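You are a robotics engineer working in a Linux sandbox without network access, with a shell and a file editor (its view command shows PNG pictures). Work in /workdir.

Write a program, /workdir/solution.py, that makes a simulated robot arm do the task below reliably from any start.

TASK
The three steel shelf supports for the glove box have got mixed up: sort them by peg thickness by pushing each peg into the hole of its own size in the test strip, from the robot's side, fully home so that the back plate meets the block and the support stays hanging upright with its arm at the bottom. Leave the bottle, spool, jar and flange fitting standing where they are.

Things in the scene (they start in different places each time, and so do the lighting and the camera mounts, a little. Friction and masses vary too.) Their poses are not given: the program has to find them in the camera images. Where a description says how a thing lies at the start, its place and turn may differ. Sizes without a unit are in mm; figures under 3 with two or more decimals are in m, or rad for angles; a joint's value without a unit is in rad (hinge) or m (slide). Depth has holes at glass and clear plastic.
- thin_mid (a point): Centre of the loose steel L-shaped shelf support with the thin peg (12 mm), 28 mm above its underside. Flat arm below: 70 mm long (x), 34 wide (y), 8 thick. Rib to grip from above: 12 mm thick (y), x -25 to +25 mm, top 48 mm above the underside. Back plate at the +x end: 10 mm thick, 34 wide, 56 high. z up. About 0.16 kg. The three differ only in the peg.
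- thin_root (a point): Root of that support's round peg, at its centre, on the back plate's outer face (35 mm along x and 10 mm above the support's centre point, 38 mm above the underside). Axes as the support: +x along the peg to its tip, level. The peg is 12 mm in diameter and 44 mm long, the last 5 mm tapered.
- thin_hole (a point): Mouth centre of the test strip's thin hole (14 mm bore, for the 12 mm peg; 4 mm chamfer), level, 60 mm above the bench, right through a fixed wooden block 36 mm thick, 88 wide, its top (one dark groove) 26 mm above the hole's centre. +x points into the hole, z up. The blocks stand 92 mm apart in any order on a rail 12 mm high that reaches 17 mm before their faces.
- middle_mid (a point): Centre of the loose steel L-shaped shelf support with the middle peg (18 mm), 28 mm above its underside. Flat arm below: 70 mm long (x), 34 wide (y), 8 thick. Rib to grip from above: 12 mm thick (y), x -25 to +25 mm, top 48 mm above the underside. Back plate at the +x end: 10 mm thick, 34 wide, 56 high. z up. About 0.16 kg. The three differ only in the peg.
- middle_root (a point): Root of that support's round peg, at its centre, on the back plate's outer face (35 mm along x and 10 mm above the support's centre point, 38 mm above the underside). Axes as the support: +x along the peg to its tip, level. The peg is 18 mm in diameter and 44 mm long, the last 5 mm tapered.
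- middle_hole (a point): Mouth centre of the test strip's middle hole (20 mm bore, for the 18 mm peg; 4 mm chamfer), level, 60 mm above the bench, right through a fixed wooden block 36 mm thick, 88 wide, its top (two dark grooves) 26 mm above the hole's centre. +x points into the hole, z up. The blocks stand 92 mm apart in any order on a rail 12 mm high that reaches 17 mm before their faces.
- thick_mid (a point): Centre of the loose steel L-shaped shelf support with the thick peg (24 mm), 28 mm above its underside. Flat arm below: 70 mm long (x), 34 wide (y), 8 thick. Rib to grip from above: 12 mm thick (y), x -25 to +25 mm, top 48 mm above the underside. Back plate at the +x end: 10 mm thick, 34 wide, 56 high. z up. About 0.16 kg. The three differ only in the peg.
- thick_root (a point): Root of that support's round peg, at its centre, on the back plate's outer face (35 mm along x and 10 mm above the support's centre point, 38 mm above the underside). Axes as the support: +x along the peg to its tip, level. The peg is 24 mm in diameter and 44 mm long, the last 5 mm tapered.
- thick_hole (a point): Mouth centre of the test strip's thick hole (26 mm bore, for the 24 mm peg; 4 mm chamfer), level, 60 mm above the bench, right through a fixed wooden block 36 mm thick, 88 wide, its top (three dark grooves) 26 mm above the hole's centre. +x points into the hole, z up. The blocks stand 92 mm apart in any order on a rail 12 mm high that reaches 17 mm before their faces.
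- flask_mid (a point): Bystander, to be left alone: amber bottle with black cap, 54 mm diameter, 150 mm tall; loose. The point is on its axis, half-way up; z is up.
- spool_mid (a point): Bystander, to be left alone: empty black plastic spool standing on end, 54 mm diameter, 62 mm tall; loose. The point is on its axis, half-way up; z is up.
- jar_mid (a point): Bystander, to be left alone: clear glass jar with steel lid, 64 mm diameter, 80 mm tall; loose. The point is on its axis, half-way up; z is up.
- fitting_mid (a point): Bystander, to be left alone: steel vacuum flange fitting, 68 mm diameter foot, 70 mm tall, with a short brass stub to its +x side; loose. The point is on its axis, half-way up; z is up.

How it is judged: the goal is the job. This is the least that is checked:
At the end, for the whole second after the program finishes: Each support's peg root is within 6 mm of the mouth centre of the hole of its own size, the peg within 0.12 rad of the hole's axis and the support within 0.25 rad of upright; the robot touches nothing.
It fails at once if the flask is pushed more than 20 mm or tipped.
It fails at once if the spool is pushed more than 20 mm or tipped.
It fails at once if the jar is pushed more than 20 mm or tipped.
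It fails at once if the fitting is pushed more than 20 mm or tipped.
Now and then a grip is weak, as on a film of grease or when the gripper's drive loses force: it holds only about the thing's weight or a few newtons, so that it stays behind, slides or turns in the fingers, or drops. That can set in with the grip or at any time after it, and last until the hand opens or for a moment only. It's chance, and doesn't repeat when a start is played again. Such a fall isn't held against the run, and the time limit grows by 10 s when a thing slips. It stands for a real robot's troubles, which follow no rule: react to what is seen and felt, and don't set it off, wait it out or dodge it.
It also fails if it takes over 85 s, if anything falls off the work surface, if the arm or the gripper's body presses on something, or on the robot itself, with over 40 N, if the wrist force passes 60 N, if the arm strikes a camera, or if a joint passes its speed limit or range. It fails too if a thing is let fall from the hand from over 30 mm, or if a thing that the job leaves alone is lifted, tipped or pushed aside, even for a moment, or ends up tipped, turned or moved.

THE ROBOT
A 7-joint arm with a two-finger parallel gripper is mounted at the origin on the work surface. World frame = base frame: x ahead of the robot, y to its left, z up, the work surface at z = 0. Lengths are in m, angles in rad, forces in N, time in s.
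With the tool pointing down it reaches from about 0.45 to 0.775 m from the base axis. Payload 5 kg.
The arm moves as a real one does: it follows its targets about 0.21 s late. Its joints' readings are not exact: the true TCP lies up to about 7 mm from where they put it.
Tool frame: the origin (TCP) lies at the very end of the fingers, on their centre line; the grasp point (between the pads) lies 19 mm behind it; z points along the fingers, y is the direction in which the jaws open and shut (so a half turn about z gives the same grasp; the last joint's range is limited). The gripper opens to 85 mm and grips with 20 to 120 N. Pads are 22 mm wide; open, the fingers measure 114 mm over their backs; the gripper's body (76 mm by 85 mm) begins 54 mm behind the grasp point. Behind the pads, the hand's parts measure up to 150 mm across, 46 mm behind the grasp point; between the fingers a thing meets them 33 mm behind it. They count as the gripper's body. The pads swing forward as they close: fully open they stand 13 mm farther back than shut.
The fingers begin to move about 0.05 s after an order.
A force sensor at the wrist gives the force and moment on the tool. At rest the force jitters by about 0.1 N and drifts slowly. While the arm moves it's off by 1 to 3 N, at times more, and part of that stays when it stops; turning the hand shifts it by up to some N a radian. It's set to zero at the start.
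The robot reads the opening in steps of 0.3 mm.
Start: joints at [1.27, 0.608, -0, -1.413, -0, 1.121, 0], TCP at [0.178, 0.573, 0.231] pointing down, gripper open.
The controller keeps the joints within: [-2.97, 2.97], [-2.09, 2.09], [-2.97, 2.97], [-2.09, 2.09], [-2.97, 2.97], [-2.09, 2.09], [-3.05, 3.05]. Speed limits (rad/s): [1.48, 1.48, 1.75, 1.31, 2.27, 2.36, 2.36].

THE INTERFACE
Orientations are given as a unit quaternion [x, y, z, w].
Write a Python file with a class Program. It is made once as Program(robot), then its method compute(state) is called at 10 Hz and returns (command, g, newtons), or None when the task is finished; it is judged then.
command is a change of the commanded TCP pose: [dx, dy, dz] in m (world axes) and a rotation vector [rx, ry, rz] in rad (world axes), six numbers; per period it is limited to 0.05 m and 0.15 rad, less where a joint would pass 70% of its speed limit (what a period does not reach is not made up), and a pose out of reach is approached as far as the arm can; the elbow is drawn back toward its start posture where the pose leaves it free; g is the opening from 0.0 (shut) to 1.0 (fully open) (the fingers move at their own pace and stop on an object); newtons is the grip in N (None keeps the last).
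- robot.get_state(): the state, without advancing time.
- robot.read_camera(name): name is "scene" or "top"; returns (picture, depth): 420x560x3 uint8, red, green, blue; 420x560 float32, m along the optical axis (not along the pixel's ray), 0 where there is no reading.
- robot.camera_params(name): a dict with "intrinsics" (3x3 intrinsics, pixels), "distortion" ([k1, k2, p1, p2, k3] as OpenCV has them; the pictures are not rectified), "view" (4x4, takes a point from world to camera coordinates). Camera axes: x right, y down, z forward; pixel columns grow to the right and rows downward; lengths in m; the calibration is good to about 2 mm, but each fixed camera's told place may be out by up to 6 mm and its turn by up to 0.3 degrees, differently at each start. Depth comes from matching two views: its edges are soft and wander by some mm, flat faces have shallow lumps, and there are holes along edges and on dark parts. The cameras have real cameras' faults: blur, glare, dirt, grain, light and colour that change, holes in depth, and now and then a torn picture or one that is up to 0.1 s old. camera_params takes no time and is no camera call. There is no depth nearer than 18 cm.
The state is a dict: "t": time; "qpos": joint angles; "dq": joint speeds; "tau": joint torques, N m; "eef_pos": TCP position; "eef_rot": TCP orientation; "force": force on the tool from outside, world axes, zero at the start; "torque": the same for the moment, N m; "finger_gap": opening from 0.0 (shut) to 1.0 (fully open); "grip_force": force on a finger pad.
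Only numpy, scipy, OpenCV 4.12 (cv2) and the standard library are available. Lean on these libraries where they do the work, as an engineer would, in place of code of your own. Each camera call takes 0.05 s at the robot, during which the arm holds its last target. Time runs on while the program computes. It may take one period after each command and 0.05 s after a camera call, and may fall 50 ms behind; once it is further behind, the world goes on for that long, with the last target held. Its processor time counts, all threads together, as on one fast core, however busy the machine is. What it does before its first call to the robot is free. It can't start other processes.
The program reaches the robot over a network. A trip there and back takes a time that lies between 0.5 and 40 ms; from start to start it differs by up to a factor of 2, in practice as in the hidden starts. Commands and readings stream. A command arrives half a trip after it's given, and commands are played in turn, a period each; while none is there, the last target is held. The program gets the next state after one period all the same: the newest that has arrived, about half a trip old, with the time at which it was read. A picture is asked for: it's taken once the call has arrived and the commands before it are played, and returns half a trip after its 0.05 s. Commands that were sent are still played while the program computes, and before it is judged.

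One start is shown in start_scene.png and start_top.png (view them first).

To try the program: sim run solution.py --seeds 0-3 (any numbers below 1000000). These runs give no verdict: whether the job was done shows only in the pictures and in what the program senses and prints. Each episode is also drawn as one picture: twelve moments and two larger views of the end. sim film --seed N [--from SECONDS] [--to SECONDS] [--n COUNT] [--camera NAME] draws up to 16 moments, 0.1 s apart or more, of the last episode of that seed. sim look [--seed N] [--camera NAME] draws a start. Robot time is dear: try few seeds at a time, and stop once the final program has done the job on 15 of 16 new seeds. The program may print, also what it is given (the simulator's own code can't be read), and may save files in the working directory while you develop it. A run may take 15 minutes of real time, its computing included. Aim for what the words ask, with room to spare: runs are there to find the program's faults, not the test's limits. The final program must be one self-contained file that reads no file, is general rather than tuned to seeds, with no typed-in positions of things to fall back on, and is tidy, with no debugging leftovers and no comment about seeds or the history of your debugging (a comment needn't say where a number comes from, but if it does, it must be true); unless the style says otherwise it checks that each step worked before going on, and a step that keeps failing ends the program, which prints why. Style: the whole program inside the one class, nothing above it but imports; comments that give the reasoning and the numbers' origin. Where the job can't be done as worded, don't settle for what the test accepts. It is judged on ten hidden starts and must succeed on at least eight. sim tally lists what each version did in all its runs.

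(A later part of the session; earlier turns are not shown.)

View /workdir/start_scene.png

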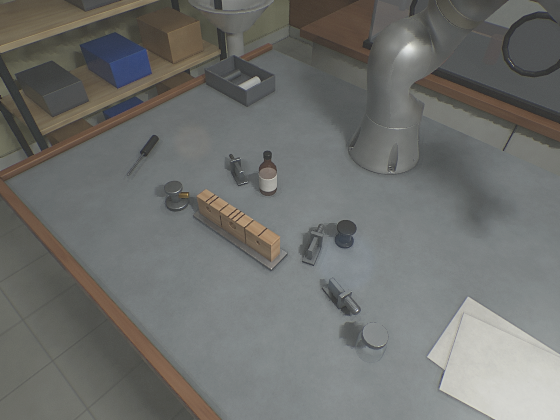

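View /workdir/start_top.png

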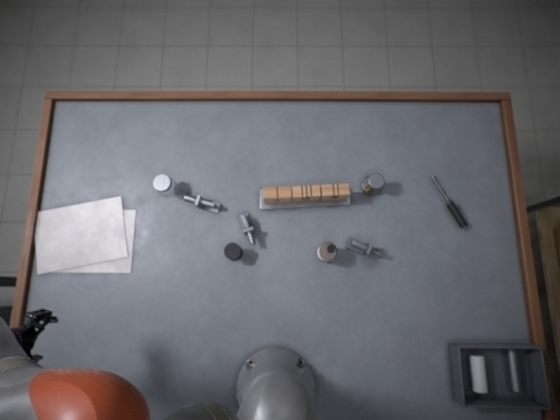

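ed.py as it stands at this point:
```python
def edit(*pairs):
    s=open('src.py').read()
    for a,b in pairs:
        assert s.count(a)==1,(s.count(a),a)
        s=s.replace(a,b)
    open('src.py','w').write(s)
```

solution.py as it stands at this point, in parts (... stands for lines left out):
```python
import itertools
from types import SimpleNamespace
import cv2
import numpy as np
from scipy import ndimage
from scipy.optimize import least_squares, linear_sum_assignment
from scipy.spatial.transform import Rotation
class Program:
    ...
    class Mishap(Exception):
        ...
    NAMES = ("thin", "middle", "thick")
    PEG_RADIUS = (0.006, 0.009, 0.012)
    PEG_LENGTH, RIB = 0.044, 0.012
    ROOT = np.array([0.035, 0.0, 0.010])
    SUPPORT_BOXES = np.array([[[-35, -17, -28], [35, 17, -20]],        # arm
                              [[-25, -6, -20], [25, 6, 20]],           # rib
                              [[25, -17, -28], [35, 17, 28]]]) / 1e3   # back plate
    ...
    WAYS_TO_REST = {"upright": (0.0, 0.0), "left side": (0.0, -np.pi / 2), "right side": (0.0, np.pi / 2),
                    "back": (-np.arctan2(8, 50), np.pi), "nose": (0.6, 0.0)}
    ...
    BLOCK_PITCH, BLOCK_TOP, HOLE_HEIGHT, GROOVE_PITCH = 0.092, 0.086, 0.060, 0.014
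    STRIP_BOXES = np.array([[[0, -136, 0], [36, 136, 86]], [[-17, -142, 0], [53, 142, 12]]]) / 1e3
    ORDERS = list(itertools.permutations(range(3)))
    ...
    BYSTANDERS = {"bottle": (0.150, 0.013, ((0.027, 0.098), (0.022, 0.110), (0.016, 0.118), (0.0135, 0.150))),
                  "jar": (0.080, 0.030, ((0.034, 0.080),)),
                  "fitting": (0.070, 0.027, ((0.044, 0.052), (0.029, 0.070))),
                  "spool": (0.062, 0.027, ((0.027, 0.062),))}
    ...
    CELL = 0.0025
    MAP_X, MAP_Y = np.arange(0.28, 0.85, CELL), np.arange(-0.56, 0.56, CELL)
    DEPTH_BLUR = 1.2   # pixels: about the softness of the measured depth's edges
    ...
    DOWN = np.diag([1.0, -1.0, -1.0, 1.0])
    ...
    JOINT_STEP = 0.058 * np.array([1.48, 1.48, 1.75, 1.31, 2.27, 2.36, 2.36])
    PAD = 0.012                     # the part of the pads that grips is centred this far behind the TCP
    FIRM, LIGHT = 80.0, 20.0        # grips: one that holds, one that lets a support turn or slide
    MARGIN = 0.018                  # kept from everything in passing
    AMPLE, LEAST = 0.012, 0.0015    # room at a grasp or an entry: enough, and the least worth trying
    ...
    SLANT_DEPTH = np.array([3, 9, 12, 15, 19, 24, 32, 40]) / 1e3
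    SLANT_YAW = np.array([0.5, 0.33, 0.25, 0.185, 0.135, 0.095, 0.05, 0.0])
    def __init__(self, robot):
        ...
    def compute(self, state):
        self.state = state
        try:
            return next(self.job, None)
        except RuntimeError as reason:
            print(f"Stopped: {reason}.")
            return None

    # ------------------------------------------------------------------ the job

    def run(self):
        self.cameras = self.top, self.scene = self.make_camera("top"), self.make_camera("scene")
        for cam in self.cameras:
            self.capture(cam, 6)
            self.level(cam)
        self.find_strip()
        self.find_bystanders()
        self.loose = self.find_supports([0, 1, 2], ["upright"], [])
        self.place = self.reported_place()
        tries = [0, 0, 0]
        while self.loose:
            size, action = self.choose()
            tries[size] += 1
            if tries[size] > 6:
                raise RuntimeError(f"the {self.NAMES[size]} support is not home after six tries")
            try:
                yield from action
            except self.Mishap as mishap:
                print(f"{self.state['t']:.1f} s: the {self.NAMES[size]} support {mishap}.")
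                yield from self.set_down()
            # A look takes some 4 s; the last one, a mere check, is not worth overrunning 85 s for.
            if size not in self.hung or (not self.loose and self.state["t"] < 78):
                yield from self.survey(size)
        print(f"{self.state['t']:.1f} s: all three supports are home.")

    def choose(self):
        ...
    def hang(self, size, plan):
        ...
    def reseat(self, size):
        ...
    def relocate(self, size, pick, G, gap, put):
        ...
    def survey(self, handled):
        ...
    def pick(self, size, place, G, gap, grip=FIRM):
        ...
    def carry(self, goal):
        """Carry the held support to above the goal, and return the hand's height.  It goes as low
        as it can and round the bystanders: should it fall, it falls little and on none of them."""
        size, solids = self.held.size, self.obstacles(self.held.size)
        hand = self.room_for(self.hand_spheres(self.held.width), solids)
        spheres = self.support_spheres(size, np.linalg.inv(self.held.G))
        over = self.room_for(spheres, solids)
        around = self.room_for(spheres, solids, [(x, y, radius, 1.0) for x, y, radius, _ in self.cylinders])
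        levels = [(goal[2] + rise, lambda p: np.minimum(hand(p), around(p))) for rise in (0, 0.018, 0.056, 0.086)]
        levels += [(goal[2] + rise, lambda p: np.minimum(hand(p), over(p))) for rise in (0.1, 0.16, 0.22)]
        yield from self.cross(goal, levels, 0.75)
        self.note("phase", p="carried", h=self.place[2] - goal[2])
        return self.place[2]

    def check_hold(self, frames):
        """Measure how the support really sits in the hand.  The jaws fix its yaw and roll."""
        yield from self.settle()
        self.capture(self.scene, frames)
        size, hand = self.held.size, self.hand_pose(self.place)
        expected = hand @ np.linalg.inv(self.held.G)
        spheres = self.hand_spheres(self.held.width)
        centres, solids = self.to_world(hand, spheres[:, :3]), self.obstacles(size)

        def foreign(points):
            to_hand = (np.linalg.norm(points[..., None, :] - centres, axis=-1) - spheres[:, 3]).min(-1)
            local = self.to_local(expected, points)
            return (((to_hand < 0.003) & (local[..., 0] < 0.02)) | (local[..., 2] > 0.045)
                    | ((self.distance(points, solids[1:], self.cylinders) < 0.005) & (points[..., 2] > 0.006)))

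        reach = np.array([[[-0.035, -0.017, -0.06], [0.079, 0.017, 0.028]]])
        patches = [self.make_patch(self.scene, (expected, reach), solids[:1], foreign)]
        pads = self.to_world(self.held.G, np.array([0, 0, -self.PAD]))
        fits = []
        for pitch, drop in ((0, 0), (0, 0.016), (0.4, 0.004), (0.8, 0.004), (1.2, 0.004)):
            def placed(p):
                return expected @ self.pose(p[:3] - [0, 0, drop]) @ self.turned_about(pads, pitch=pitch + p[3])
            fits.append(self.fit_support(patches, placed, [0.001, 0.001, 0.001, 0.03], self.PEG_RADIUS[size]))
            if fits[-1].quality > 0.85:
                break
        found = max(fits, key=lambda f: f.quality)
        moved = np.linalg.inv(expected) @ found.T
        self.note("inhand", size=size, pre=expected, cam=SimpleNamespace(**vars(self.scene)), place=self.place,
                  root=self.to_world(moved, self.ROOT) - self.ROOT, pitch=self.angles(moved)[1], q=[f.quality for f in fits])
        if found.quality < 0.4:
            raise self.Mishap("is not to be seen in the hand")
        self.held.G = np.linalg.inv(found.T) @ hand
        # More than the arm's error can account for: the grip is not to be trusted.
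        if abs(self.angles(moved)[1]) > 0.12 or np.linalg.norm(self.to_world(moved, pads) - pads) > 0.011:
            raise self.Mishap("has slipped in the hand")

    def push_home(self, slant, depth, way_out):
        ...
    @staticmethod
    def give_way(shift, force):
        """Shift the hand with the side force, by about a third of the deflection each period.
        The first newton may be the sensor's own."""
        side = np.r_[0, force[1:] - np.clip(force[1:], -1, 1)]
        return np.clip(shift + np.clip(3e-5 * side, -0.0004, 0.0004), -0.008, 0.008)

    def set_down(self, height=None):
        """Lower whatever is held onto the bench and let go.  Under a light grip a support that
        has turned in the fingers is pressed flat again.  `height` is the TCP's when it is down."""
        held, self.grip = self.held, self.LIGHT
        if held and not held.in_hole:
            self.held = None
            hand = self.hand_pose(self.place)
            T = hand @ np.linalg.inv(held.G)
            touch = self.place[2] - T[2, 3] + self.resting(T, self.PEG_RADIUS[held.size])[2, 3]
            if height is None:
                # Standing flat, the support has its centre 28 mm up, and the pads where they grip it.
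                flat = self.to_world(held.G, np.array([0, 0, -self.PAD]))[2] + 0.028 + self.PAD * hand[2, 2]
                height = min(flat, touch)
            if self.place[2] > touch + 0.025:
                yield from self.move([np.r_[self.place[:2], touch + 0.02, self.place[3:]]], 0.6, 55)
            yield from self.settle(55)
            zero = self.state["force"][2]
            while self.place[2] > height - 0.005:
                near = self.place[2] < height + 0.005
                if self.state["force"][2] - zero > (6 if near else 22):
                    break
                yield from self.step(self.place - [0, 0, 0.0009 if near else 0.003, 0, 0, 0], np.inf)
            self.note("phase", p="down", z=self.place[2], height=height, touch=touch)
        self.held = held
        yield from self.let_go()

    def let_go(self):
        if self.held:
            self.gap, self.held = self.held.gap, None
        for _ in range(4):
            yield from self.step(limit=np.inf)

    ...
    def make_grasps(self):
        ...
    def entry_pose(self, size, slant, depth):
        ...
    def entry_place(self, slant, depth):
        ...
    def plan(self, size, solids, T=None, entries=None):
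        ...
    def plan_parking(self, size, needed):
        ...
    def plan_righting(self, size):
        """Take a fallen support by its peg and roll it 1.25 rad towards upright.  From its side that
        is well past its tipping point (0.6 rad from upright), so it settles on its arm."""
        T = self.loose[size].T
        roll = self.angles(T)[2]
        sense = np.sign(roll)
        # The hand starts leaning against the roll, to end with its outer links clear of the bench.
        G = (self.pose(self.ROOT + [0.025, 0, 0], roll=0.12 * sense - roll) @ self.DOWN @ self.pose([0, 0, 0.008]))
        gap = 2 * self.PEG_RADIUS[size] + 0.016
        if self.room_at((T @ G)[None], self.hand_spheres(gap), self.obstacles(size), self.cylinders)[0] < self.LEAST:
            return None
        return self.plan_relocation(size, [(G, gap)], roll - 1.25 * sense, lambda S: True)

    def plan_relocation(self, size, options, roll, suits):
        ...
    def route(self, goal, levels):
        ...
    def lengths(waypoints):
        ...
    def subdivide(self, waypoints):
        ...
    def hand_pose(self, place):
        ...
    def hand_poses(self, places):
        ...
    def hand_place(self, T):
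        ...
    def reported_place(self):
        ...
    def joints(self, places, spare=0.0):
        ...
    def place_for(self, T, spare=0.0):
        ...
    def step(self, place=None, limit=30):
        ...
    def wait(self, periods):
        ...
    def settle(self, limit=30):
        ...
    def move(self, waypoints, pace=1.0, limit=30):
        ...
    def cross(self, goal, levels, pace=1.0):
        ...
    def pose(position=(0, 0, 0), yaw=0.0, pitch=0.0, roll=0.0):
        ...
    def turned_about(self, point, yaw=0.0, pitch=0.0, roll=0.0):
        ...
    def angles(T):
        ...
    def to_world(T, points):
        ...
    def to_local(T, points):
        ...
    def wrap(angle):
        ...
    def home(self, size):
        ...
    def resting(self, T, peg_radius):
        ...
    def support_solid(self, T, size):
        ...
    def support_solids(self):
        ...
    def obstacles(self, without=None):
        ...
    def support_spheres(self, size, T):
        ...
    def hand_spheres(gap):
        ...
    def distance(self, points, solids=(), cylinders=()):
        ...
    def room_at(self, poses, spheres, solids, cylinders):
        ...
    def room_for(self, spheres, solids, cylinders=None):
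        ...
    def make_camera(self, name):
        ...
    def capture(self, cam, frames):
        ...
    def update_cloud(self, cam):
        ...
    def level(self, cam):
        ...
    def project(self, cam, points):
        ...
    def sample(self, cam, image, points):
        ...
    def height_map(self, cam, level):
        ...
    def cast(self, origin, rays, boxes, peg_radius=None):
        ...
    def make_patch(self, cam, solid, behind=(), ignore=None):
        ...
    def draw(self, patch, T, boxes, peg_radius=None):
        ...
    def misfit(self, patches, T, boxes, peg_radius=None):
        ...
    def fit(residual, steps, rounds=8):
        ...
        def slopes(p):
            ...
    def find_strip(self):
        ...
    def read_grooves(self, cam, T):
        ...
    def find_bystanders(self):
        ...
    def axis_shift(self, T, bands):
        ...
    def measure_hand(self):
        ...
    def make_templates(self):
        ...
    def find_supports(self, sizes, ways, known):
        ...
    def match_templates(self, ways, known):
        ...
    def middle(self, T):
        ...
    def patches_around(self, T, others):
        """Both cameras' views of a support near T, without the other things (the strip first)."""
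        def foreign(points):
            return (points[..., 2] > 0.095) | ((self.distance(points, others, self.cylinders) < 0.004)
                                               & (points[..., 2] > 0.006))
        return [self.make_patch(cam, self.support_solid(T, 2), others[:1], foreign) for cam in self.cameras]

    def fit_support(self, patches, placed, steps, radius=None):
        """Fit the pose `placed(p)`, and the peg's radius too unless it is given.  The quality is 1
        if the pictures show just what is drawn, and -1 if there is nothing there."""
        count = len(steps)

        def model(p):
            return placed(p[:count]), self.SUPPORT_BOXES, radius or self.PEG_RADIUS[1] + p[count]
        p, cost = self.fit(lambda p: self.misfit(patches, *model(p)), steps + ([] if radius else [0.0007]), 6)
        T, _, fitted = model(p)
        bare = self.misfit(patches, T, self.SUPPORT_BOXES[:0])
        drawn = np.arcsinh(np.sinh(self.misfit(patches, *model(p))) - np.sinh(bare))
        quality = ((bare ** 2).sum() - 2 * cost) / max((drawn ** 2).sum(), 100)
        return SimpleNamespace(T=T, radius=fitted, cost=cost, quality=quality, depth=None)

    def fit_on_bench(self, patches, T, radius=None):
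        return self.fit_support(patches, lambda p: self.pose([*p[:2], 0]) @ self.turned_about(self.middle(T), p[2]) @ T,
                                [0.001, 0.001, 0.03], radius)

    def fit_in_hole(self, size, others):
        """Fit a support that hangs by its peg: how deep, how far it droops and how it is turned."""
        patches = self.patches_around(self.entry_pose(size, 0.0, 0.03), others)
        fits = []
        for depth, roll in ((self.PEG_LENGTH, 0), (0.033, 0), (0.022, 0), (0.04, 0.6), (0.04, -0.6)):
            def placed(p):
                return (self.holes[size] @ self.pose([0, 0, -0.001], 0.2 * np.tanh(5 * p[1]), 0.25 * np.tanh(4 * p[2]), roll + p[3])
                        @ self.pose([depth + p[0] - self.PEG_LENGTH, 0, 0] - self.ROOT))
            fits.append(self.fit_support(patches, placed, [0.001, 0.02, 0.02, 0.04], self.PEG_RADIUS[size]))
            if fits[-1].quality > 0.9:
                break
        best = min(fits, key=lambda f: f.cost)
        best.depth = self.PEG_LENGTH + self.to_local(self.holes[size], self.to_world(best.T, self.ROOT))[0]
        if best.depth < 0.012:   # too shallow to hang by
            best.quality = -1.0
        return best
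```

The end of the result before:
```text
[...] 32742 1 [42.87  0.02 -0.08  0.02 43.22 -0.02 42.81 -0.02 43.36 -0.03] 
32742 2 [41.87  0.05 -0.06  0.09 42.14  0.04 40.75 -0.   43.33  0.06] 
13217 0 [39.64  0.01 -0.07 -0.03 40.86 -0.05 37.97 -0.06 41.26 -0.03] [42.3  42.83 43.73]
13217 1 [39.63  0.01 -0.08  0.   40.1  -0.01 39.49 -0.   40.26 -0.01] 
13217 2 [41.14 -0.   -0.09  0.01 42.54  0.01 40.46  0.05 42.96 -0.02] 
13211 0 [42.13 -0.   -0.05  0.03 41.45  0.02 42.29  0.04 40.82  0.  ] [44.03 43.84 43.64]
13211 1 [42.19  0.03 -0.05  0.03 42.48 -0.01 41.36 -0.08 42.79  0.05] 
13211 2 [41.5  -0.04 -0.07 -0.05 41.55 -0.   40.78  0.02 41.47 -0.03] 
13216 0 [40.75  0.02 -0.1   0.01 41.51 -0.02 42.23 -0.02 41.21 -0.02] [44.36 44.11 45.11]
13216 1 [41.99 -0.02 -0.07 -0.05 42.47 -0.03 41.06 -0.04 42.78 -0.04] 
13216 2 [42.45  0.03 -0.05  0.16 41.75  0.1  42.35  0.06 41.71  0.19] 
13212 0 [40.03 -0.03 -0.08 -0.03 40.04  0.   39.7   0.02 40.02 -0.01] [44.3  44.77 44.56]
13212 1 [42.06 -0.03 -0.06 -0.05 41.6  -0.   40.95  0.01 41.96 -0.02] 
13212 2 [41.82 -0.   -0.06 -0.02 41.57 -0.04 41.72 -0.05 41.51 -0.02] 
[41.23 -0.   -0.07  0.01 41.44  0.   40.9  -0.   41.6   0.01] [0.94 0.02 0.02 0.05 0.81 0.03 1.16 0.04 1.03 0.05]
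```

```bash
cd /workdir; python3 - <<'E'
from ed import edit
s=open('src.py').read()
a=s.index('    def fit_in_hole')
s=s[:a]+'''    def fit_in_hole(self, size, others):
        """Fit how deep a support hangs in its hole and how it is turned.  It droops by the peg's 2 mm
        of play over the length that is in the bore, 32 mm at most."""
        patches = self.patches_around(self.entry_pose(size, 0.0, 0.03), others)
        fits = []
        for depth, roll in ((0.042, 0), (0.032, 0), (0.022, 0), (0.04, 0.6), (0.04, -0.6)):
            def placed(p):
                droop = 0.002 / np.clip(depth + p[0] - 0.009, 0.008, 0.032)
                return (self.holes[size] @ self.pose([0.004, 0, -0.001], 0, -droop, roll + p[1])
                        @ self.pose([depth + p[0] - 0.004 - self.PEG_LENGTH, 0, 0] - self.ROOT))
            fits.append(self.fit_support(patches, placed, [0.001, 0.04], self.PEG_RADIUS[size], apart=False))
            if fits[-1].quality > 0.88:
                break
        best = min(fits, key=lambda f: f.cost)
        best.depth = self.PEG_LENGTH + self.to_local(self.holes[size], self.to_world(best.T, self.ROOT))[0]
        if not 0.010 < best.depth < self.PEG_LENGTH + 0.004:   # no way to hang
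            best.quality = 0.0
        return best
'''
open('src.py','w').write(s)
edit(
("placed, steps, radius=None):","placed, steps, radius=None, apart=True):"),
('''Two views may
        disagree by a few mm, so that is fitted as well, and shared between them.  The quality is 1
        less the share of the support's pixels that are over 10 mm off."""''','''Away from the
        strip the two views may be a few mm `apart`; that is fitted as well, and shared between them.
        The quality is the share of the support's pixels that are within 10 mm of the drawing."""'''),
('''            T, apart = placed(p[:len(steps)]), np.zeros((4, 4))
            if len(patches) > 1:
                apart[:2, 3] =''','''            T, shift = placed(p[:len(steps)]), np.zeros((4, 4))
            if apart:
                shift[:2, 3] ='''),
("T + sign * apart","T + sign * shift"),("[0.001] * 2 * (len(patches) > 1)","[0.001, 0.001] * apart"),
('''        fits = []
        for pitch, drop in ((0, 0), (0, 0.016), (0.4, 0.004), (0.8, 0.004), (1.2, 0.004)):
            def placed(p):
                return expected @ self.pose(p[:3] - [0, 0, drop]) @ self.turned_about(pads, pitch=pitch + p[3])
            fits.append(self.fit_support(patches, placed, [0.001, 0.001, 0.001, 0.03], self.PEG_RADIUS[size]))
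''','''
        def fit(pitch, drop, steps):
            def placed(p):
                return expected @ self.pose(p[:3] - [0, 0, drop]) @ self.turned_about(pads, pitch=pitch + p[3:].sum())
            return self.fit_support(patches, placed, steps, self.PEG_RADIUS[size], apart=False)

        fits = []
        for pitch, drop in ((0, 0), (0, 0.016), (0.4, 0.004), (0.8, 0.004), (1.2, 0.004)):
            fits.append(fit(pitch, drop, [0.001, 0.001, 0.001, 0.03]))
'''),
('''            self.held.G = G
            raise self.Mishap("has slipped in the hand")
        return G
''','''            self.held.guesses = [G] if found.quality > 0.7 else [G, self.held.G]
            raise self.Mishap("has slipped in the hand")
        if abs(self.angles(moved)[1]) < 0.07:   # within the measurement's scatter: it has not turned
            G = np.linalg.inv(fit(0, 0, [0.001] * 3).T) @ hand
        return G
'''),
("G=G, gripped=G, gap","G=G, guesses=[G], gap"),("for G in (held.G, held.gripped)]","for G in held.guesses]"),
('''It may hang anywhere
        between where it was gripped and where it was last seen, so that stretch is felt out."""''','''The last stretch is felt
        out, and all of that between two guesses if it is not clear how it sits in the hand."""'''),
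('''            self.held.G = yield from self.check_hold(5)
''','''            self.held.G = yield from self.check_hold(5)
            places = [self.entry_place(plan.slant, d) for d in np.linspace(-plan.standoff, self.PEG_LENGTH, 8)]
            if self.room_for(self.hand_spheres(self.RIB), self.obstacles(size))(places).min() < 0:
                raise self.Mishap("sits in the hand so that there is no room to push it in")
'''),
("force[0] < -2.5 else","force[0] < -1.8 else"),
("            if found.quality > seen[size].quality and np.linalg.norm((found.T - seen[size].T)[:3] @ [0.04, 0, 0.02, 1]) > 0.008:\n",
'''            tip = self.to_world(found.T, self.ROOT + [self.PEG_LENGTH, 0, 0])
            if found.quality > seen[size].quality and self.distance(tip, strip) > -0.008:   # else it is in its hole
'''),
("self.angles(f.T)[2]) < 0.15","self.angles(f.T)[2]) < 0.17"),
('''        except RuntimeError as reason:
            print(f"Stopped: {reason}.")
            return None
''','''        except RuntimeError as reason:
            print(f"Stopped: {reason}.")
        except self.Mishap:
            print("Stopped: the hand ran into something while standing aside.")
        return None
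'''),
('''        G = (self.pose(self.ROOT + [0.025, 0, 0], roll=0.12 * sense - roll) @ self.DOWN @ self.pose([0, 0, 0.008]))
        gap = 2 * self.PEG_RADIUS[size] + 0.016
        if self.room_at((T @ G)[None], self.hand_spheres(gap), self.obstacles(size), self.cylinders)[0] < self.LEAST:
            return None
        return next((action for _, action in self.relocations(size, [(G, gap, G)], roll - 1.25 * sense)), None)
''','''        across = self.pose(self.ROOT + [0.024, 0, 0], roll=0.12 * sense - roll)
        grasps = np.array([across @ self.pose(pitch=p) @ self.DOWN @ self.pose([0, 0, 0.008]) for p in (0, 0.35, -0.35)])
        gap = 2 * self.PEG_RADIUS[size] + 0.016
        rooms = np.minimum(self.room_at(T @ grasps, self.hand_spheres(gap), self.obstacles(size), self.cylinders), 0.005)
        options = [(grasps[k], gap, grasps[k]) for k in np.argsort(-rooms, kind="stable") if rooms[k] >= self.LEAST]
        return next((action for _, action in self.relocations(size, options, roll - 1.25 * sense)), None)
'''),
)
E
cat > p_inj.py <<'E'

_Dev=Program
class Program(_Dev):
    injected=False;n=0;cnt=0;moving=False
    def mode(self):
        return MODES[min(MODES,key=lambda k:abs(k-self.strip[1,3]*1e3))]
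    def check_hold(self,frames):
        G=yield from _Dev.check_hold(self,frames)
        if self.mode()=='miss' and frames==5 and self.cnt<2 and len(self.hung)==self.cnt:
            self.cnt+=1;print('INJECT miss');G=self.pose([0,.011,0] if self.cnt==1 else [0,.003,-.004])@G
        return G
    def entry_place(self,slant,depth):
        self.d=depth;return _Dev.entry_place(self,slant,depth)
    def push_home(self,*a):
        self.pushing=True;self.d=-1;r=yield from _Dev.push_home(self,*a);self.pushing=False;return r
    def carry(self,goal):
        if self.mode()=='high' and not self.injected and len(self.hung)==1:
            yield from self.move([np.r_[self.place[:2],.13,self.place[3:]]]);self.moving=True
        yield from _Dev.carry(self,goal)
    def compute(self,state):
        out=_Dev.compute(self,state)
        if out is None or not hasattr(self,'strip'): return out
        m=self.mode()
        if not self.injected:
            if isinstance(m,float) and getattr(self,'pushing',0) and self.d>m: self.injected=True;self.n=5;print('INJECT')
            if self.moving:
                self.cnt+=1
                if self.cnt>14: self.injected=True;self.n=5;print('INJECT')
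        if self.n:
            self.n-=1
            if isinstance(m,float):
                self.n=0
                def job(old):
                    self.gap,self.held=.036,None
                    yield from self.wait(5)
                    raise self.Mishap('was let go by injection')
                self.abort=True
            else: return out[0],.5,out[2]
        return out
    abort=False
    def step(self,place=None,limit=30):
        yield from _Dev.step(self,place,limit)
        if self.abort:
            self.abort=False;self.held.in_hole=True;raise self.Mishap('was let go by injection')
E
python3 - <<'E'
import pickle
L=pickle.load(open('/workdir/data/layouts.pkl','rb'))
ys={s:round(L[s]['strip'][1,3]*1e3) for s in (13,15,18,19,20,22,23,27,30,33,34)};print(ys)
E
```

```text
{13: 23, 15: -32, 18: 147, 19: 57, 20: -5, 22: -123, 23: -7, 27: 26, 30: 14, 33: 113, 34: 44}
```

```bash
cd /workdir; (cat src.py p_dev.py p_inj.py; echo "MODES={23:0.027,-32:0.008,147:'miss',-123:'high'}") > inj.py; time sim run inj.py --seeds 13,15,18,22 | uniq | grep -v ' hand \['
```

```text
seed 13: ran (67.66 s, 1.1 s of it while the program computed)
  peaks (forces smoothed over 0.04 s; joint_speed as a share of its limit): {'wrist_N': 17.83, 'joint_speed': 0.54}
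  printed:
    data/run_1799220441777_27995.pkl
    0.0 HANG 0 room 10.0 G [  2. -10.] pitch -0.0 slant 0.00/18
    11.8   {'p': 'carried', 'h': np.float64(-6.938893903907228e-18)}
    11.8   inhand [-6.1  1.4 -0. ] pitch -0.021 [0.92]
    INJECT
    16.8 s: the thin support was let go by injection.
    17.2   {'p': 'survey'}
    20.0   seen 0 q0.89 19.1 [605. -62.  36.] [ 0.   -0.21  0.12]
    20.0   seen 1 q0.94 None [469. 221.  28.] [2.74 0.   0.  ]
    20.0   seen 2 q0.97 None [ 380. -336.   28.] [0.21 0.   0.  ]
    20.0   seen 0 q0.89 19.1 [605. -62.  36.] [ 0.   -0.21  0.12]
    20.0   seen 1 q0.94 None [469. 221.  28.] [2.74 0.   0.  ]
    20.0   seen 2 q0.97 None [ 380. -336.   28.] [0.21 0.   0.  ]
    20.0   {'p': 'reseat', 'size': 0}
    29.6   stop 42.2 [ 0.  -0.1  0. ] [-16.  -2.   8.]
    30.1 HANG 1 room 10.0 G [  2. -10.] pitch -0.0 slant 0.00/18
    39.2   {'p': 'carried', 'h': np.float64(6.938893903907228e-18)}
    39.2   inhand [-2.3  0.6 -1.1] pitch 0.019 [0.94]
    46.1   stop 44.3 [0.  0.  0.4] [-16.  -0.   7.]
    46.6 HANG 2 room 10.0 G [  2. -10.] pitch -0.0 slant 0.00/18
    53.8   {'p': 'carried', 'h': np.float64(0.05600000000000002)}
    53.8   inhand [-0.1 -0.9 -0.8] pitch -0.018 [0.84]
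    55.3   inhand [ 0.  -0.1 -0.6] pitch -0.007 [0.78]
    62.4   stop 45.1 [ 0.  -0.1  0.7] [-16.  -1.   7.]
    62.9   {'p': 'survey'}
    65.6   seen 0 q0.91 40.9 [625. -66.  46.] [ 0.   -0.06 -0.05]
    65.6   seen 1 q0.97 40.1 [633.  27.  46.] [ 0.   -0.06  0.03]
    65.6   seen 2 q0.92 41.4 [643. 118.  46.] [-0.   -0.06  0.03]
    65.6   seen 0 q0.91 40.9 [625. -66.  46.] [ 0.   -0.06 -0.05]
    65.6   seen 1 q0.97 40.1 [633.  27.  46.] [ 0.   -0.06  0.03]
    65.6   seen 2 q0.92 41.4 [643. 118.  46.] [-0.   -0.06  0.03]
    65.6 s: all three supports are home.
seed 15: ran (65.67 s, 2.49 s of it while the program computed)
  peaks (forces smoothed over 0.04 s; joint_speed as a share of its limit): {'wrist_N': 15.78, 'joint_speed': 0.53}
  printed:
    data/run_1799220441866_27996.pkl
    0.0 HANG 0 room 10.0 G [  2. -10.] pitch -0.0 slant 0.00/18
    8.5   {'p': 'carried', 'h': np.float64(0.0)}
    8.5   inhand [-3.1  1.  -2.4] pitch -0.026 [0.92]
    INJECT
    11.3 s: the thin support was let go by injection.
    11.7   {'p': 'survey'}
    14.6   seen 0 q0.00 1.4 [606. -17.  29.] [ 0.   -0.25  0.05]
    14.6   seen 1 q0.92 None [ 439. -366.   28.] [1.76 0.   0.  ]
    14.6   seen 2 q0.95 None [530. 381.  28.] [-2.31  0.    0.  ]
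    14.6   seen 0 q0.98 None [600. -16.  28.] [0.02 0.   0.  ]
    14.6   seen 1 q0.92 None [ 439. -366.   28.] [1.76 0.   0.  ]
    14.6   seen 2 q0.95 None [530. 381.  28.] [-2.31  0.    0.  ]
    14.6 HANG 0 room 10.0 G [  2. -10.] pitch -0.0 slant 0.00/18
    22.4   {'p': 'carried', 'h': np.float64(0.0)}
    22.4   inhand [-2.5  0.9 -1.9] pitch -0.022 [0.96]
    29.1   stop 42.9 [ 0.   0.  -0.1] [-14.  -0.   3.]
    29.6 HANG 1 room 10.0 G [  2. -10.] pitch -0.0 slant 0.00/18
    37.9   {'p': 'carried', 'h': np.float64(0.0)}
    37.9   inhand [-2.9 -0.5 -1.6] pitch 0.003 [0.95]
    44.8   stop 44.2 [0.  0.1 0. ] [-14.   1.   6.]
    45.3 HANG 2 room 10.0 G [  2. -10.] pitch -0.0 slant 0.00/18
    53.6   {'p': 'carried', 'h': np.float64(0.0)}
    53.6   inhand [-4.8  0.5 -2.6] pitch 0.015 [0.91]
    60.3   stop 43.2 [ 0.  -0.3 -1. ] [-16.  -0.   4.]
    60.8   {'p': 'survey'}
    63.7   seen 0 q0.95 42.5 [643. -25.  46.] [ 0.   -0.06  0.03]
    63.7   seen 1 q0.92 41.9 [ 625. -115.   46.] [ 0.   -0.06 -0.02]
    63.7   seen 2 q0.95 42.8 [661.  65.  47.] [ 0.   -0.06 -0.02]
    63.7   seen 0 q0.95 42.5 [643. -25.  46.] [ 0.   -0.06  0.03]
    63.7   seen 1 q0.92 41.9 [ 625. -115.   46.] [ 0.   -0.06 -0.02]
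    63.7   seen 2 q0.95 42.8 [661.  65.  47.] [ 0.   -0.06 -0.02]
    63.7 s: all three supports are home.
seed 18: ran (64.72 s, 1.14 s of it while the program computed)
  peaks (forces smoothed over 0.04 s; joint_speed as a share of its limit): {'wrist_N': 17.94, 'joint_speed': 0.54}
  printed:
    data/run_1799220441656_27998.pkl
    0.0 HANG 0 room 10.0 G [  2. -10.] pitch -0.0 slant 0.00/18
    9.1   {'p': 'carried', 'h': np.float64(0.0)}
    9.1   inhand [-0.6 -0.6 -2.5] pitch 0.036 [0.98]
    INJECT miss
    12.3   stop -1.2 [ 0.  -0.   0.3] [-13.  -1.   1.]
    12.3 s: the thin peg sticks -1 mm in.
    13.8   inhand [ 0.7 10.3 -0.3] pitch 0.004 [0.94]
    20.6   stop 42.9 [ 0.  -0.  -0.5] [-13.  -1.   2.]
    21.1 HANG 1 room 10.0 G [  2. -10.] pitch -0.0 slant 0.00/18
    29.1   {'p': 'carried', 'h': np.float64(6.938893903907228e-18)}
    29.1   inhand [-5.6  0.8 -0.6] pitch -0.005 [0.94]
    INJECT miss
    32.3   stop 0.5 [0.  0.  0.1] [-12.  -0.   0.]
    32.3 s: the middle peg sticks 1 mm in.
    33.9   inhand [-0.1  2.1 -4.5] pitch -0.007 [0.98]
    40.7   stop 43.7 [0.  0.  0.1] [-17.   1.   7.]
    41.2 HANG 2 room 10.0 G [  2. -10.] pitch -0.0 slant 0.00/18
    51.2   {'p': 'carried', 'h': np.float64(0.055999999999999994)}
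    51.2   inhand [-1.1  0.8  1.7] pitch 0.004 [0.87]
    52.8   inhand [-3.8 -0.2 -0.8] pitch -0.035 [0.94]
    59.6   stop 43.0 [0. 0. 0.] [-14.  -0.   3.]
    60.1   {'p': 'survey'}
    62.7   seen 0 q0.94 41.7 [637. 244.  46.] [ 0.   -0.06 -0.02]
    62.7   seen 1 q0.95 42.8 [606.  62.  47.] [ 0.   -0.06 -0.02]
    62.7   seen 2 q0.93 41.1 [620. 153.  46.] [ 0.   -0.06 -0.06]
    62.7   seen 0 q0.94 41.7 [637. 244.  46.] [ 0.   -0.06 -0.02]
    62.7   seen 1 q0.95 42.8 [606.  62.  47.] [ 0.   -0.06 -0.02]
    62.7   seen 2 q0.93 41.1 [620. 153.  46.] [ 0.   -0.06 -0.06]
    62.7 s: all three supports are home.
seed 22: stopped at 85.00 s: out of time (85.0 s, 3.87 s of it while the program computed)
  peaks (forces smoothed over 0.04 s; joint_speed as a share of its limit): {'wrist_N': 14.39, 'joint_speed': 0.57}
  printed:
    data/run_1799220441640_27997.pkl
    0.0 HANG 0 room 10.0 G [  2. -10.] pitch -0.0 slant 0.00/18
    9.5   {'p': 'carried', 'h': np.float64(-6.938893903907228e-18)}
    9.5   inhand [ 1.5  0.4 -1.6] pitch -0.007 [0.93]
    16.1   stop 42.7 [ 0.  -0.6 -0.2] [-15.  -0.   3.]
    16.6 HANG 2 room 10.0 G [  2. -10.] pitch -0.0 slant 0.00/18
    INJECT
    22.8   {'p': 'carried', 'h': np.float64(0.08999999999999998)}
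    22.8   inhand [-106.2  -90.  -162.4] pitch -0.022 [0.11 0.15 0.1  0.26 0.35]
    22.8 s: the thick support has slipped in the hand.
    36.5   {'p': 'down', 'z': np.float64(0.010300000000000097), 'touch': [np.float64(0.18192536670588072), np.float64(0.017999999999999988)]}
    36.9   {'p': 'survey'}
    39.8   seen 0 q0.89 40.3 [ 618. -126.   46.] [-0.   -0.06 -0.07]
    39.8   seen 1 q0.98 None [375. 376.  28.] [-1.11  0.    0.  ]
    39.8   seen 2 q0.00 70.6 [643. -34.  49.] [ 0.   -0.06 -0.28]
    39.8   seen 0 q0.89 40.3 [ 618. -126.   46.] [-0.   -0.06 -0.07]
    39.8   seen 1 q0.98 None [375. 376.  28.] [-1.11  0.    0.  ]
    39.8   seen 2 q0.99 None [539.  32.  17.] [ 0.25  0.   -1.57]
    39.8 HANG 1 room 10.0 G [  2. -10.] pitch -0.0 slant 0.00/18
    51.3   {'p': 'carried', 'h': np.float64(0.08600000000000001)}
    51.3   inhand [3.3 1.8 1. ] pitch 0.001 [0.73 0.76]
    53.0   inhand [ 0.7 -0.1 -1.6] pitch 0.008 [0.93]
    59.8   stop 44.4 [0. 0. 0.] [-14.   1.   4.]
    60.3   {'p': 'relocate', 'size': 2, 'pick': array([ 0.592,  0.058,  0.009,  0.306,  0.   , -0.12 ]), 'put': array([ 0.582,  0.142,  0.038, -0.479,  0.   ,  1.13 ])}
    67.2   {'p': 'carried', 'h': np.float64(0.0)}
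    69.2   {'p': 'down', 'z': np.float64(0.034208617232790596), 'touch': [np.float64(0.03800861723279058)]}
    70.0   {'p': 'survey'}
    73.6   seen 0 q0.90 41.3 [ 619. -126.   46.] [ 0.   -0.06 -0.07]
    73.6   seen 1 q0.93 41.0 [ 624. -217.   46.] [ 0.   -0.06  0.  ]
    73.6   seen 2 q0.00 69.3 [641. -35.  49.] [ 0.   -0.06 -0.35]
    73.6   seen 0 q0.90 41.3 [ 619. -126.   46.] [ 0.   -0.06 -0.07]
    73.6   seen 1 q0.93 41.0 [ 624. -217.   46.] [ 0.   -0.06  0.  ]
    73.6   seen 2 q0.97 None [520. 147.  28.] [-0.52  0.    0.  ]
    73.6 HANG 2 room 10.0 G [  2. -10.] pitch -0.0 slant 0.00/18
    82.8   {'p': 'carried', 'h': np.float64(-6.938893903907228e-18)}
    82.8   inhand [0.  1.3 0.1] pitch -0.049 [0.96]
seed 13 drawn, picture: /workdir/pics/film_54_13.png
seed 15 drawn, picture: /workdir/pics/film_54_15.png
seed 18 drawn, picture: /workdir/pics/film_54_18.png
seed 22 drawn, picture: /workdir/pics/film_54_22.png
4 run

real	3m32.194s
user	0m0.049s
sys	0m0.012s
```

```bash
cd /workdir; python3 - <<'E'
from ed import edit
s=open('src.py').read()
a=s.index('    def set_down');b=s.index('    def let_go')
s=s[:a]+'''    def set_down(self):
        """Lower whatever is held until it touches the bench, and let go.  The last stretch is felt
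        out, and all of that between two guesses if it is not clear how it sits in the hand."""
        held = self.held
        if held and not held.in_hole:
            poses = [self.hand_pose(self.place) @ np.linalg.inv(G) for G in held.guesses]
            touch = [self.place[2] - T[2, 3] + self.resting(T, self.PEG_RADIUS[held.size])[2, 3] for T in poses]
            # Hanging nose down, a support reaches at most 50 mm lower than when level.
            above = min(self.place[2], max(touch) + 0.007, min(touch) + 0.05)
            with contextlib.suppress(self.Mishap):   # it may yet slip out on the way
                yield from self.move([np.r_[self.place[:2], above, self.place[3:]]], 0.5, np.inf)
                yield from self.settle(np.inf)
                zero = self.state["force"][2]
                # The bench takes its weight, 1.6 N, and a little more.
                while self.place[2] > min(touch) - 0.007 and self.state["force"][2] < min(zero + 2.5, 6):
                    yield from self.step(self.place - [0, 0, 0.0009, 0, 0, 0], np.inf)
            self.note("phase", p="down", z=self.place[2], touch=touch)
        yield from self.let_go()

'''+s[b:]
open('src.py','w').write("import contextlib\n"+s)
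edit(
('''            G = np.linalg.inv(fit(0, 0, [0.001] * 3).T) @ hand
        return G
''','''            G = np.linalg.inv(fit(0, 0, [0.001] * 3).T) @ hand
        G[1, 3] *= 0.6   # the jaws centre it, so sideways the hand's own measurement counts as well
        return G
'''),
('self.state["t"] < 78','self.state["t"] < 77'),
("self.cross(goal, levels, 0.75)","self.cross(goal, levels, 0.85)"),
("            self.held.guesses = [G] if found.quality > 0.7 else [G, self.held.G]","            self.held.guesses = [G] if found.quality > 0.7 else [self.held.G, G]"),
)
E
(cat src.py p_dev.py p_inj.py; echo "MODES={0:'high'}") | sed 's/self.cnt>14/self.cnt>9/' > inj.py; time sim run inj.py --seeds 22,19,27,33 | uniq | grep -v ' hand \['
```

```text
seed 22: ran (81.11 s, 3.81 s of it while the program computed)
  peaks (forces smoothed over 0.04 s; joint_speed as a share of its limit): {'wrist_N': 20.27, 'joint_speed': 0.54}
  printed:
    data/run_1799220687771_9640.pkl
    0.0 HANG 0 room 10.0 G [  2. -10.] pitch -0.0 slant 0.00/18
    9.5   {'p': 'carried', 'h': np.float64(-6.938893903907228e-18)}
    9.5   inhand [ 3.2 -0.5 -1.1] pitch -0.012 [0.97]
    16.4   stop 45.6 [ 0.  -0.1  0. ] [-4. -0.  1.]
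    16.9 HANG 2 room 10.0 G [  2. -10.] pitch -0.0 slant 0.00/18
    INJECT
    23.0   {'p': 'carried', 'h': np.float64(0.08999999999999998)}
    23.0   inhand [ -95.7  -79.  -160.3] pitch 1.200 [0.27 0.73 0.52 0.54 0.48]
    23.0 s: the thick support has slipped in the hand.
    23.6   {'p': 'down', 'z': np.float64(0.1231111111111111), 'touch': [np.float64(0.017999999999999988), np.float64(0.18775959614992344)]}
    23.9   {'p': 'survey'}
    26.6   seen 0 q0.92 41.0 [ 618. -126.   46.] [ 0.   -0.06 -0.05]
    26.6   seen 1 q0.97 None [375. 376.  28.] [-1.1  0.   0. ]
    26.6   seen 2 q0.00 72.2 [644. -34.  49.] [ 0.   -0.06 -0.28]
    26.6   seen 0 q0.92 41.0 [ 618. -126.   46.] [ 0.   -0.06 -0.05]
    26.6   seen 1 q0.97 None [375. 376.  28.] [-1.1  0.   0. ]
    26.6   seen 2 q0.98 None [554.  54.  17.] [ 0.33  0.   -1.57]
    26.6 HANG 1 room 10.0 G [  2. -10.] pitch -0.0 slant 0.00/18
    37.6   {'p': 'carried', 'h': np.float64(0.08600000000000001)}
    37.6   inhand [3.6 2.6 1.2] pitch 0.020 [0.78]
    39.2   inhand [ 1.6 -0.1 -1.7] pitch 0.021 [0.93]
    46.2   stop 43.9 [ 0.  0. -0.] [-14.   1.   3.]
    46.7   {'p': 'relocate', 'size': 2, 'pick': array([ 0.605,  0.085,  0.009,  0.391,  0.   , -0.12 ]), 'put': array([ 0.618,  0.147,  0.038, -0.394,  0.   ,  1.13 ])}
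    53.4   {'p': 'carried', 'h': np.float64(0.0)}
    55.3   {'p': 'down', 'z': np.float64(0.035108617232790615), 'touch': [np.float64(0.03800861723279059)]}
    56.1   {'p': 'survey'}
    59.6   seen 0 q0.94 40.5 [ 618. -126.   46.] [-0.   -0.06 -0.03]
    59.6   seen 1 q0.91 40.6 [ 623. -217.   46.] [ 0.   -0.06  0.01]
    59.6   seen 2 q0.00 71.8 [644. -34.  49.] [ 0.   -0.06 -0.24]
    59.6   seen 0 q0.94 40.5 [ 618. -126.   46.] [-0.   -0.06 -0.03]
    59.6   seen 1 q0.91 40.6 [ 623. -217.   46.] [ 0.   -0.06  0.01]
    59.6   seen 2 q0.97 None [556. 146.  28.] [-0.41  0.    0.  ]
    59.6 HANG 2 room 10.0 G [  2. -10.] pitch -0.0 slant 0.00/18
    68.4   {'p': 'carried', 'h': np.float64(6.938893903907228e-18)}
    68.4   inhand [0.1 1.1 1.8] pitch -0.024 [0.83]
    75.8   stop 44.3 [ 0.  -0.2  2.2] [-18.   1.  12.]
    76.3   {'p': 'survey'}
    79.1   seen 0 q0.92 41.0 [ 618. -126.   46.] [ 0.   -0.06 -0.05]
    79.1   seen 1 q0.96 40.5 [ 623. -217.   46.] [ 0.   -0.06 -0.01]
    79.1   seen 2 q0.92 41.0 [613. -33.  46.] [ 0.   -0.06  0.06]
    79.1   seen 0 q0.92 41.0 [ 618. -126.   46.] [ 0.   -0.06 -0.05]
    79.1   seen 1 q0.96 40.5 [ 623. -217.   46.] [ 0.   -0.06 -0.01]
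    79.1   seen 2 q0.92 41.0 [613. -33.  46.] [ 0.   -0.06  0.06]
    79.1 s: all three supports are home.
seed 19: ran (61.51 s, 2.61 s of it while the program computed)
  peaks (forces smoothed over 0.04 s; joint_speed as a share of its limit): {'wrist_N': 17.8, 'joint_speed': 0.52}
  printed:
    data/run_1799220687785_9638.pkl
    0.0 HANG 0 room 10.0 G [  2. -10.] pitch -0.0 slant 0.00/18
    9.1   {'p': 'carried', 'h': np.float64(0.0)}
    9.1   inhand [-0.4 -0.3 -0.8] pitch 0.020 [0.93]
    15.7   stop 43.0 [ 0.  -0.1  0.1] [-16.  -1.   7.]
    16.2 HANG 1 room 10.0 G [  2. -10.] pitch -0.0 slant 0.00/18
    INJECT
    22.4   {'p': 'carried', 'h': np.float64(0.08999999999999997)}
    22.4   inhand [ -84.4  -68.2 -160.8] pitch 0.078 [0.48 0.   0.56 0.2  0.1 ]
    22.4 s: the middle support has slipped in the hand.
    22.9   {'p': 'down', 'z': np.float64(0.1231111111111111), 'touch': [np.float64(0.017999999999999988), np.float64(0.17864234221259973)]}
    23.4   {'p': 'survey'}
    25.9   seen 0 q0.96 39.3 [628. -27.  46.] [-0.   -0.07  0.02]
    25.9   seen 1 q0.35 18.5 [641. 159.  35.] [ 0.   -0.23  0.17]
    25.9   seen 2 q0.93 None [ 448. -271.   28.] [-0.08  0.    0.  ]
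    25.9   seen 0 q0.96 39.3 [628. -27.  46.] [-0.   -0.07  0.02]
    25.9   seen 1 q0.97 None [607. 170.  28.] [-0.01  0.    0.  ]
    25.9   seen 2 q0.93 None [ 448. -271.   28.] [-0.08  0.    0.  ]
    25.9 HANG 1 room 10.0 G [  2. -10.] pitch -0.0 slant 0.00/18
    33.2   {'p': 'carried', 'h': np.float64(0.0)}
    33.2   inhand [ 1.2 -0.6 -1.7] pitch 0.057 [0.9]
    40.0   stop 44.1 [0. 0. 0.] [-15.  -0.   3.]
    40.5 HANG 2 room 10.0 G [  2. -10.] pitch -0.0 slant 0.00/18
    47.5   {'p': 'carried', 'h': np.float64(0.086)}
    47.5   inhand [2.7 0.4 1.6] pitch -0.002 [0.83]
    49.2   inhand [ 2.2  1.3 -0.8] pitch 0.002 [0.95]
    56.0   stop 45.0 [ 0.  0. -0.] [-17.  -0.   5.]
    56.5   {'p': 'survey'}
    59.4   seen 0 q0.91 39.3 [628. -27.  46.] [-0.   -0.07  0.02]
    59.4   seen 1 q0.89 40.5 [660. 155.  46.] [-0.   -0.06  0.02]
    59.4   seen 2 q0.94 40.5 [644.  64.  46.] [-0.   -0.06 -0.  ]
    59.4   seen 0 q0.91 39.3 [628. -27.  46.] [-0.   -0.07  0.02]
    59.4   seen 1 q0.89 40.5 [660. 155.  46.] [-0.   -0.06  0.02]
    59.4   seen 2 q0.94 40.5 [644.  64.  46.] [-0.   -0.06 -0.  ]
    59.4 s: all three supports are home.
seed 27: ran (79.15 s, 3.7 s of it while the program computed)
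  peaks (forces smoothed over 0.04 s; joint_speed as a share of its limit): {'wrist_N': 13.54, 'joint_speed': 0.55}
  printed:
    data/run_1799220687857_9641.pkl
    0.0 HANG 2 room 10.0 G [  2. -10.] pitch -0.0 slant 0.00/18
    9.6   {'p': 'carried', 'h': np.float64(0.0)}
    9.6   inhand [-3.9  0.2 -2. ] pitch 0.013 [0.92]
    16.5   stop 44.0 [ 0.  -1.  -0.6] [-14.  -1.   3.]
    17.0 HANG 0 room 10.0 G [  2. -10.] pitch -0.0 slant 0.00/18
    INJECT
    24.4 s: the thin support has left the hand.
    24.9   {'p': 'survey'}
    27.2   seen 0 q0.00 77.6 [657. -69.  49.] [-0.   -0.06 -0.37]
    27.2   seen 1 q0.96 None [394. 287.  28.] [-2.44  0.    0.  ]
    27.2   seen 2 q0.98 41.9 [628.  28.  46.] [-0.   -0.06 -0.05]
    27.2   seen 0 q0.99 None [ 437. -108.   17.] [ 1.56 -0.   -1.57]
    27.2   seen 1 q0.96 None [394. 287.  28.] [-2.44  0.    0.  ]
    27.2   seen 2 q0.98 41.9 [628.  28.  46.] [-0.   -0.06 -0.05]
    27.2 HANG 1 room 10.0 G [  2. -10.] pitch -0.0 slant 0.00/18
    39.3   {'p': 'carried', 'h': np.float64(0.0)}
    39.3   inhand [-3.9  0.2 -2.3] pitch 0.019 [0.88]
    45.8   stop 41.8 [0. 0. 0.] [-14.  -1.   2.]
    46.3   {'p': 'relocate', 'size': 0, 'pick': array([ 0.433, -0.046,  0.01 ,  1.535, -0.347, -0.128]), 'put': array([ 0.482, -0.115,  0.038, -0.399, -0.147,  1.154])}
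    54.0   {'p': 'carried', 'h': np.float64(0.0)}
    55.7   {'p': 'down', 'z': np.float64(0.0362155550463255), 'touch': [np.float64(0.03821555504632549)]}
    56.5   {'p': 'survey'}
    59.0   seen 0 q0.00 80.1 [659. -69.  50.] [ 0.   -0.06 -0.39]
    59.0   seen 1 q0.92 40.5 [632. 120.  46.] [ 0.   -0.06 -0.03]
    59.0   seen 2 q0.96 41.9 [628.  28.  46.] [ 0.   -0.06 -0.05]
    59.0   seen 0 q0.95 None [ 413. -126.   28.] [0.04 0.   0.  ]
    59.0   seen 1 q0.92 40.5 [632. 120.  46.] [ 0.   -0.06 -0.03]
    59.0   seen 2 q0.96 41.9 [628.  28.  46.] [ 0.   -0.06 -0.05]
    59.0 HANG 0 room 10.0 G [  2. -10.] pitch -0.0 slant 0.00/18
    67.2   {'p': 'carried', 'h': np.float64(0.0)}
    67.2   inhand [ 0.2  0.9 -1.6] pitch -0.004 [0.95]
    73.8   stop 42.6 [ 0.  -0.4  0. ] [-13.  -1.   3.]
    74.3   {'p': 'survey'}
    77.1   seen 0 q0.92 39.7 [619. -63.  46.] [ 0.   -0.07 -0.02]
    77.1   seen 1 q0.96 40.9 [633. 120.  46.] [ 0.   -0.06 -0.02]
    77.1   seen 2 q0.96 42.9 [629.  28.  47.] [ 0.   -0.06 -0.05]
    77.1   seen 0 q0.92 39.7 [619. -63.  46.] [ 0.   -0.07 -0.02]
    77.1   seen 1 q0.96 40.9 [633. 120.  46.] [ 0.   -0.06 -0.02]
    77.1   seen 2 q0.96 42.9 [629.  28.  47.] [ 0.   -0.06 -0.05]
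    77.1 s: all three supports are home.
seed 33: ran (40.84 s, 3.73 s of it while the program computed)
  peaks (forces smoothed over 0.04 s; joint_speed as a share of its limit): {'wrist_N': 13.6, 'joint_speed': 0.44}
  printed:
    data/run_1799220687762_9642.pkl
    0.0 HANG 0 room 10.0 G [  2. -10.] pitch -0.0 slant 0.00/18
    9.7   {'p': 'carried', 'h': np.float64(0.0)}
    9.7   inhand [-4.4  0.5 -7.1] pitch 0.060 [0.98]
    16.6   stop 42.5 [0.  0.  1.4] [-13.  -1.   4.]
    17.1 HANG 1 room 10.0 G [  2. -10.] pitch -0.0 slant 0.00/18
    23.1 s: the middle support has left the hand.
    23.5   {'p': 'survey'}
    25.9   seen 0 q0.97 41.9 [623. 208.  46.] [-0.   -0.06  0.01]
    25.9   seen 1 q0.00 78.0 [650. 110.  49.] [-0.   -0.06 -0.29]
    25.9   seen 2 q0.91 None [ 543. -248.   28.] [1.76 0.   0.  ]
    25.9   seen 0 q0.97 41.9 [623. 208.  46.] [-0.   -0.06  0.01]
    25.9   seen 1 q0.97 None [ 542. -118.   28.] [0.03 0.   0.  ]
    25.9   seen 2 q0.91 None [ 543. -248.   28.] [1.76 0.   0.  ]
    25.9 HANG 1 room 10.0 G [  2. -10.] pitch -0.0 slant 0.00/18
    INJECT
    34.2   {'p': 'carried', 'h': np.float64(0.09)}
    34.2   inhand [-101.6  -76.8 -163. ] pitch 0.728 [0.3  0.06 0.14 0.02 0.2 ]
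    34.2 s: the middle support has slipped in the hand.
    34.7   {'p': 'down', 'z': np.float64(0.12311111111111112), 'touch': [np.float64(0.018000000000000002), np.float64(0.178302039723107)]}
    35.1   {'p': 'survey'}
    37.5   seen 0 q0.86 39.0 [620. 211.  46.] [ 0.   -0.07  0.21]
    37.5   seen 1 q0.00 77.4 [649. 110.  49.] [-0.   -0.06 -0.3 ]
    37.5   seen 2 q0.94 None [ 543. -248.   28.] [1.77 0.   0.  ]
    37.5   seen 0 q0.86 39.0 [620. 211.  46.] [ 0.   -0.07  0.21]
    37.5   seen 1 q0.99 None [573. 187.  17.] [-0.44 -0.09 -1.69]
    37.5   seen 2 q0.94 None [ 543. -248.   28.] [1.77 0.   0.  ]
    37.5   {'p': 'reseat', 'size': 0}
    Stopped: there is no room to grasp the thin support in its hole.
seed 19 drawn, picture: /workdir/pics/film_58_19.png
seed 22 drawn, picture: /workdir/pics/film_58_22.png
seed 27 drawn, picture: /workdir/pics/film_58_27.png
seed 33 drawn, picture: /workdir/pics/film_58_33.png
4 run

real	3m32.759s
user	0m0.032s
sys	0m0.027s
```

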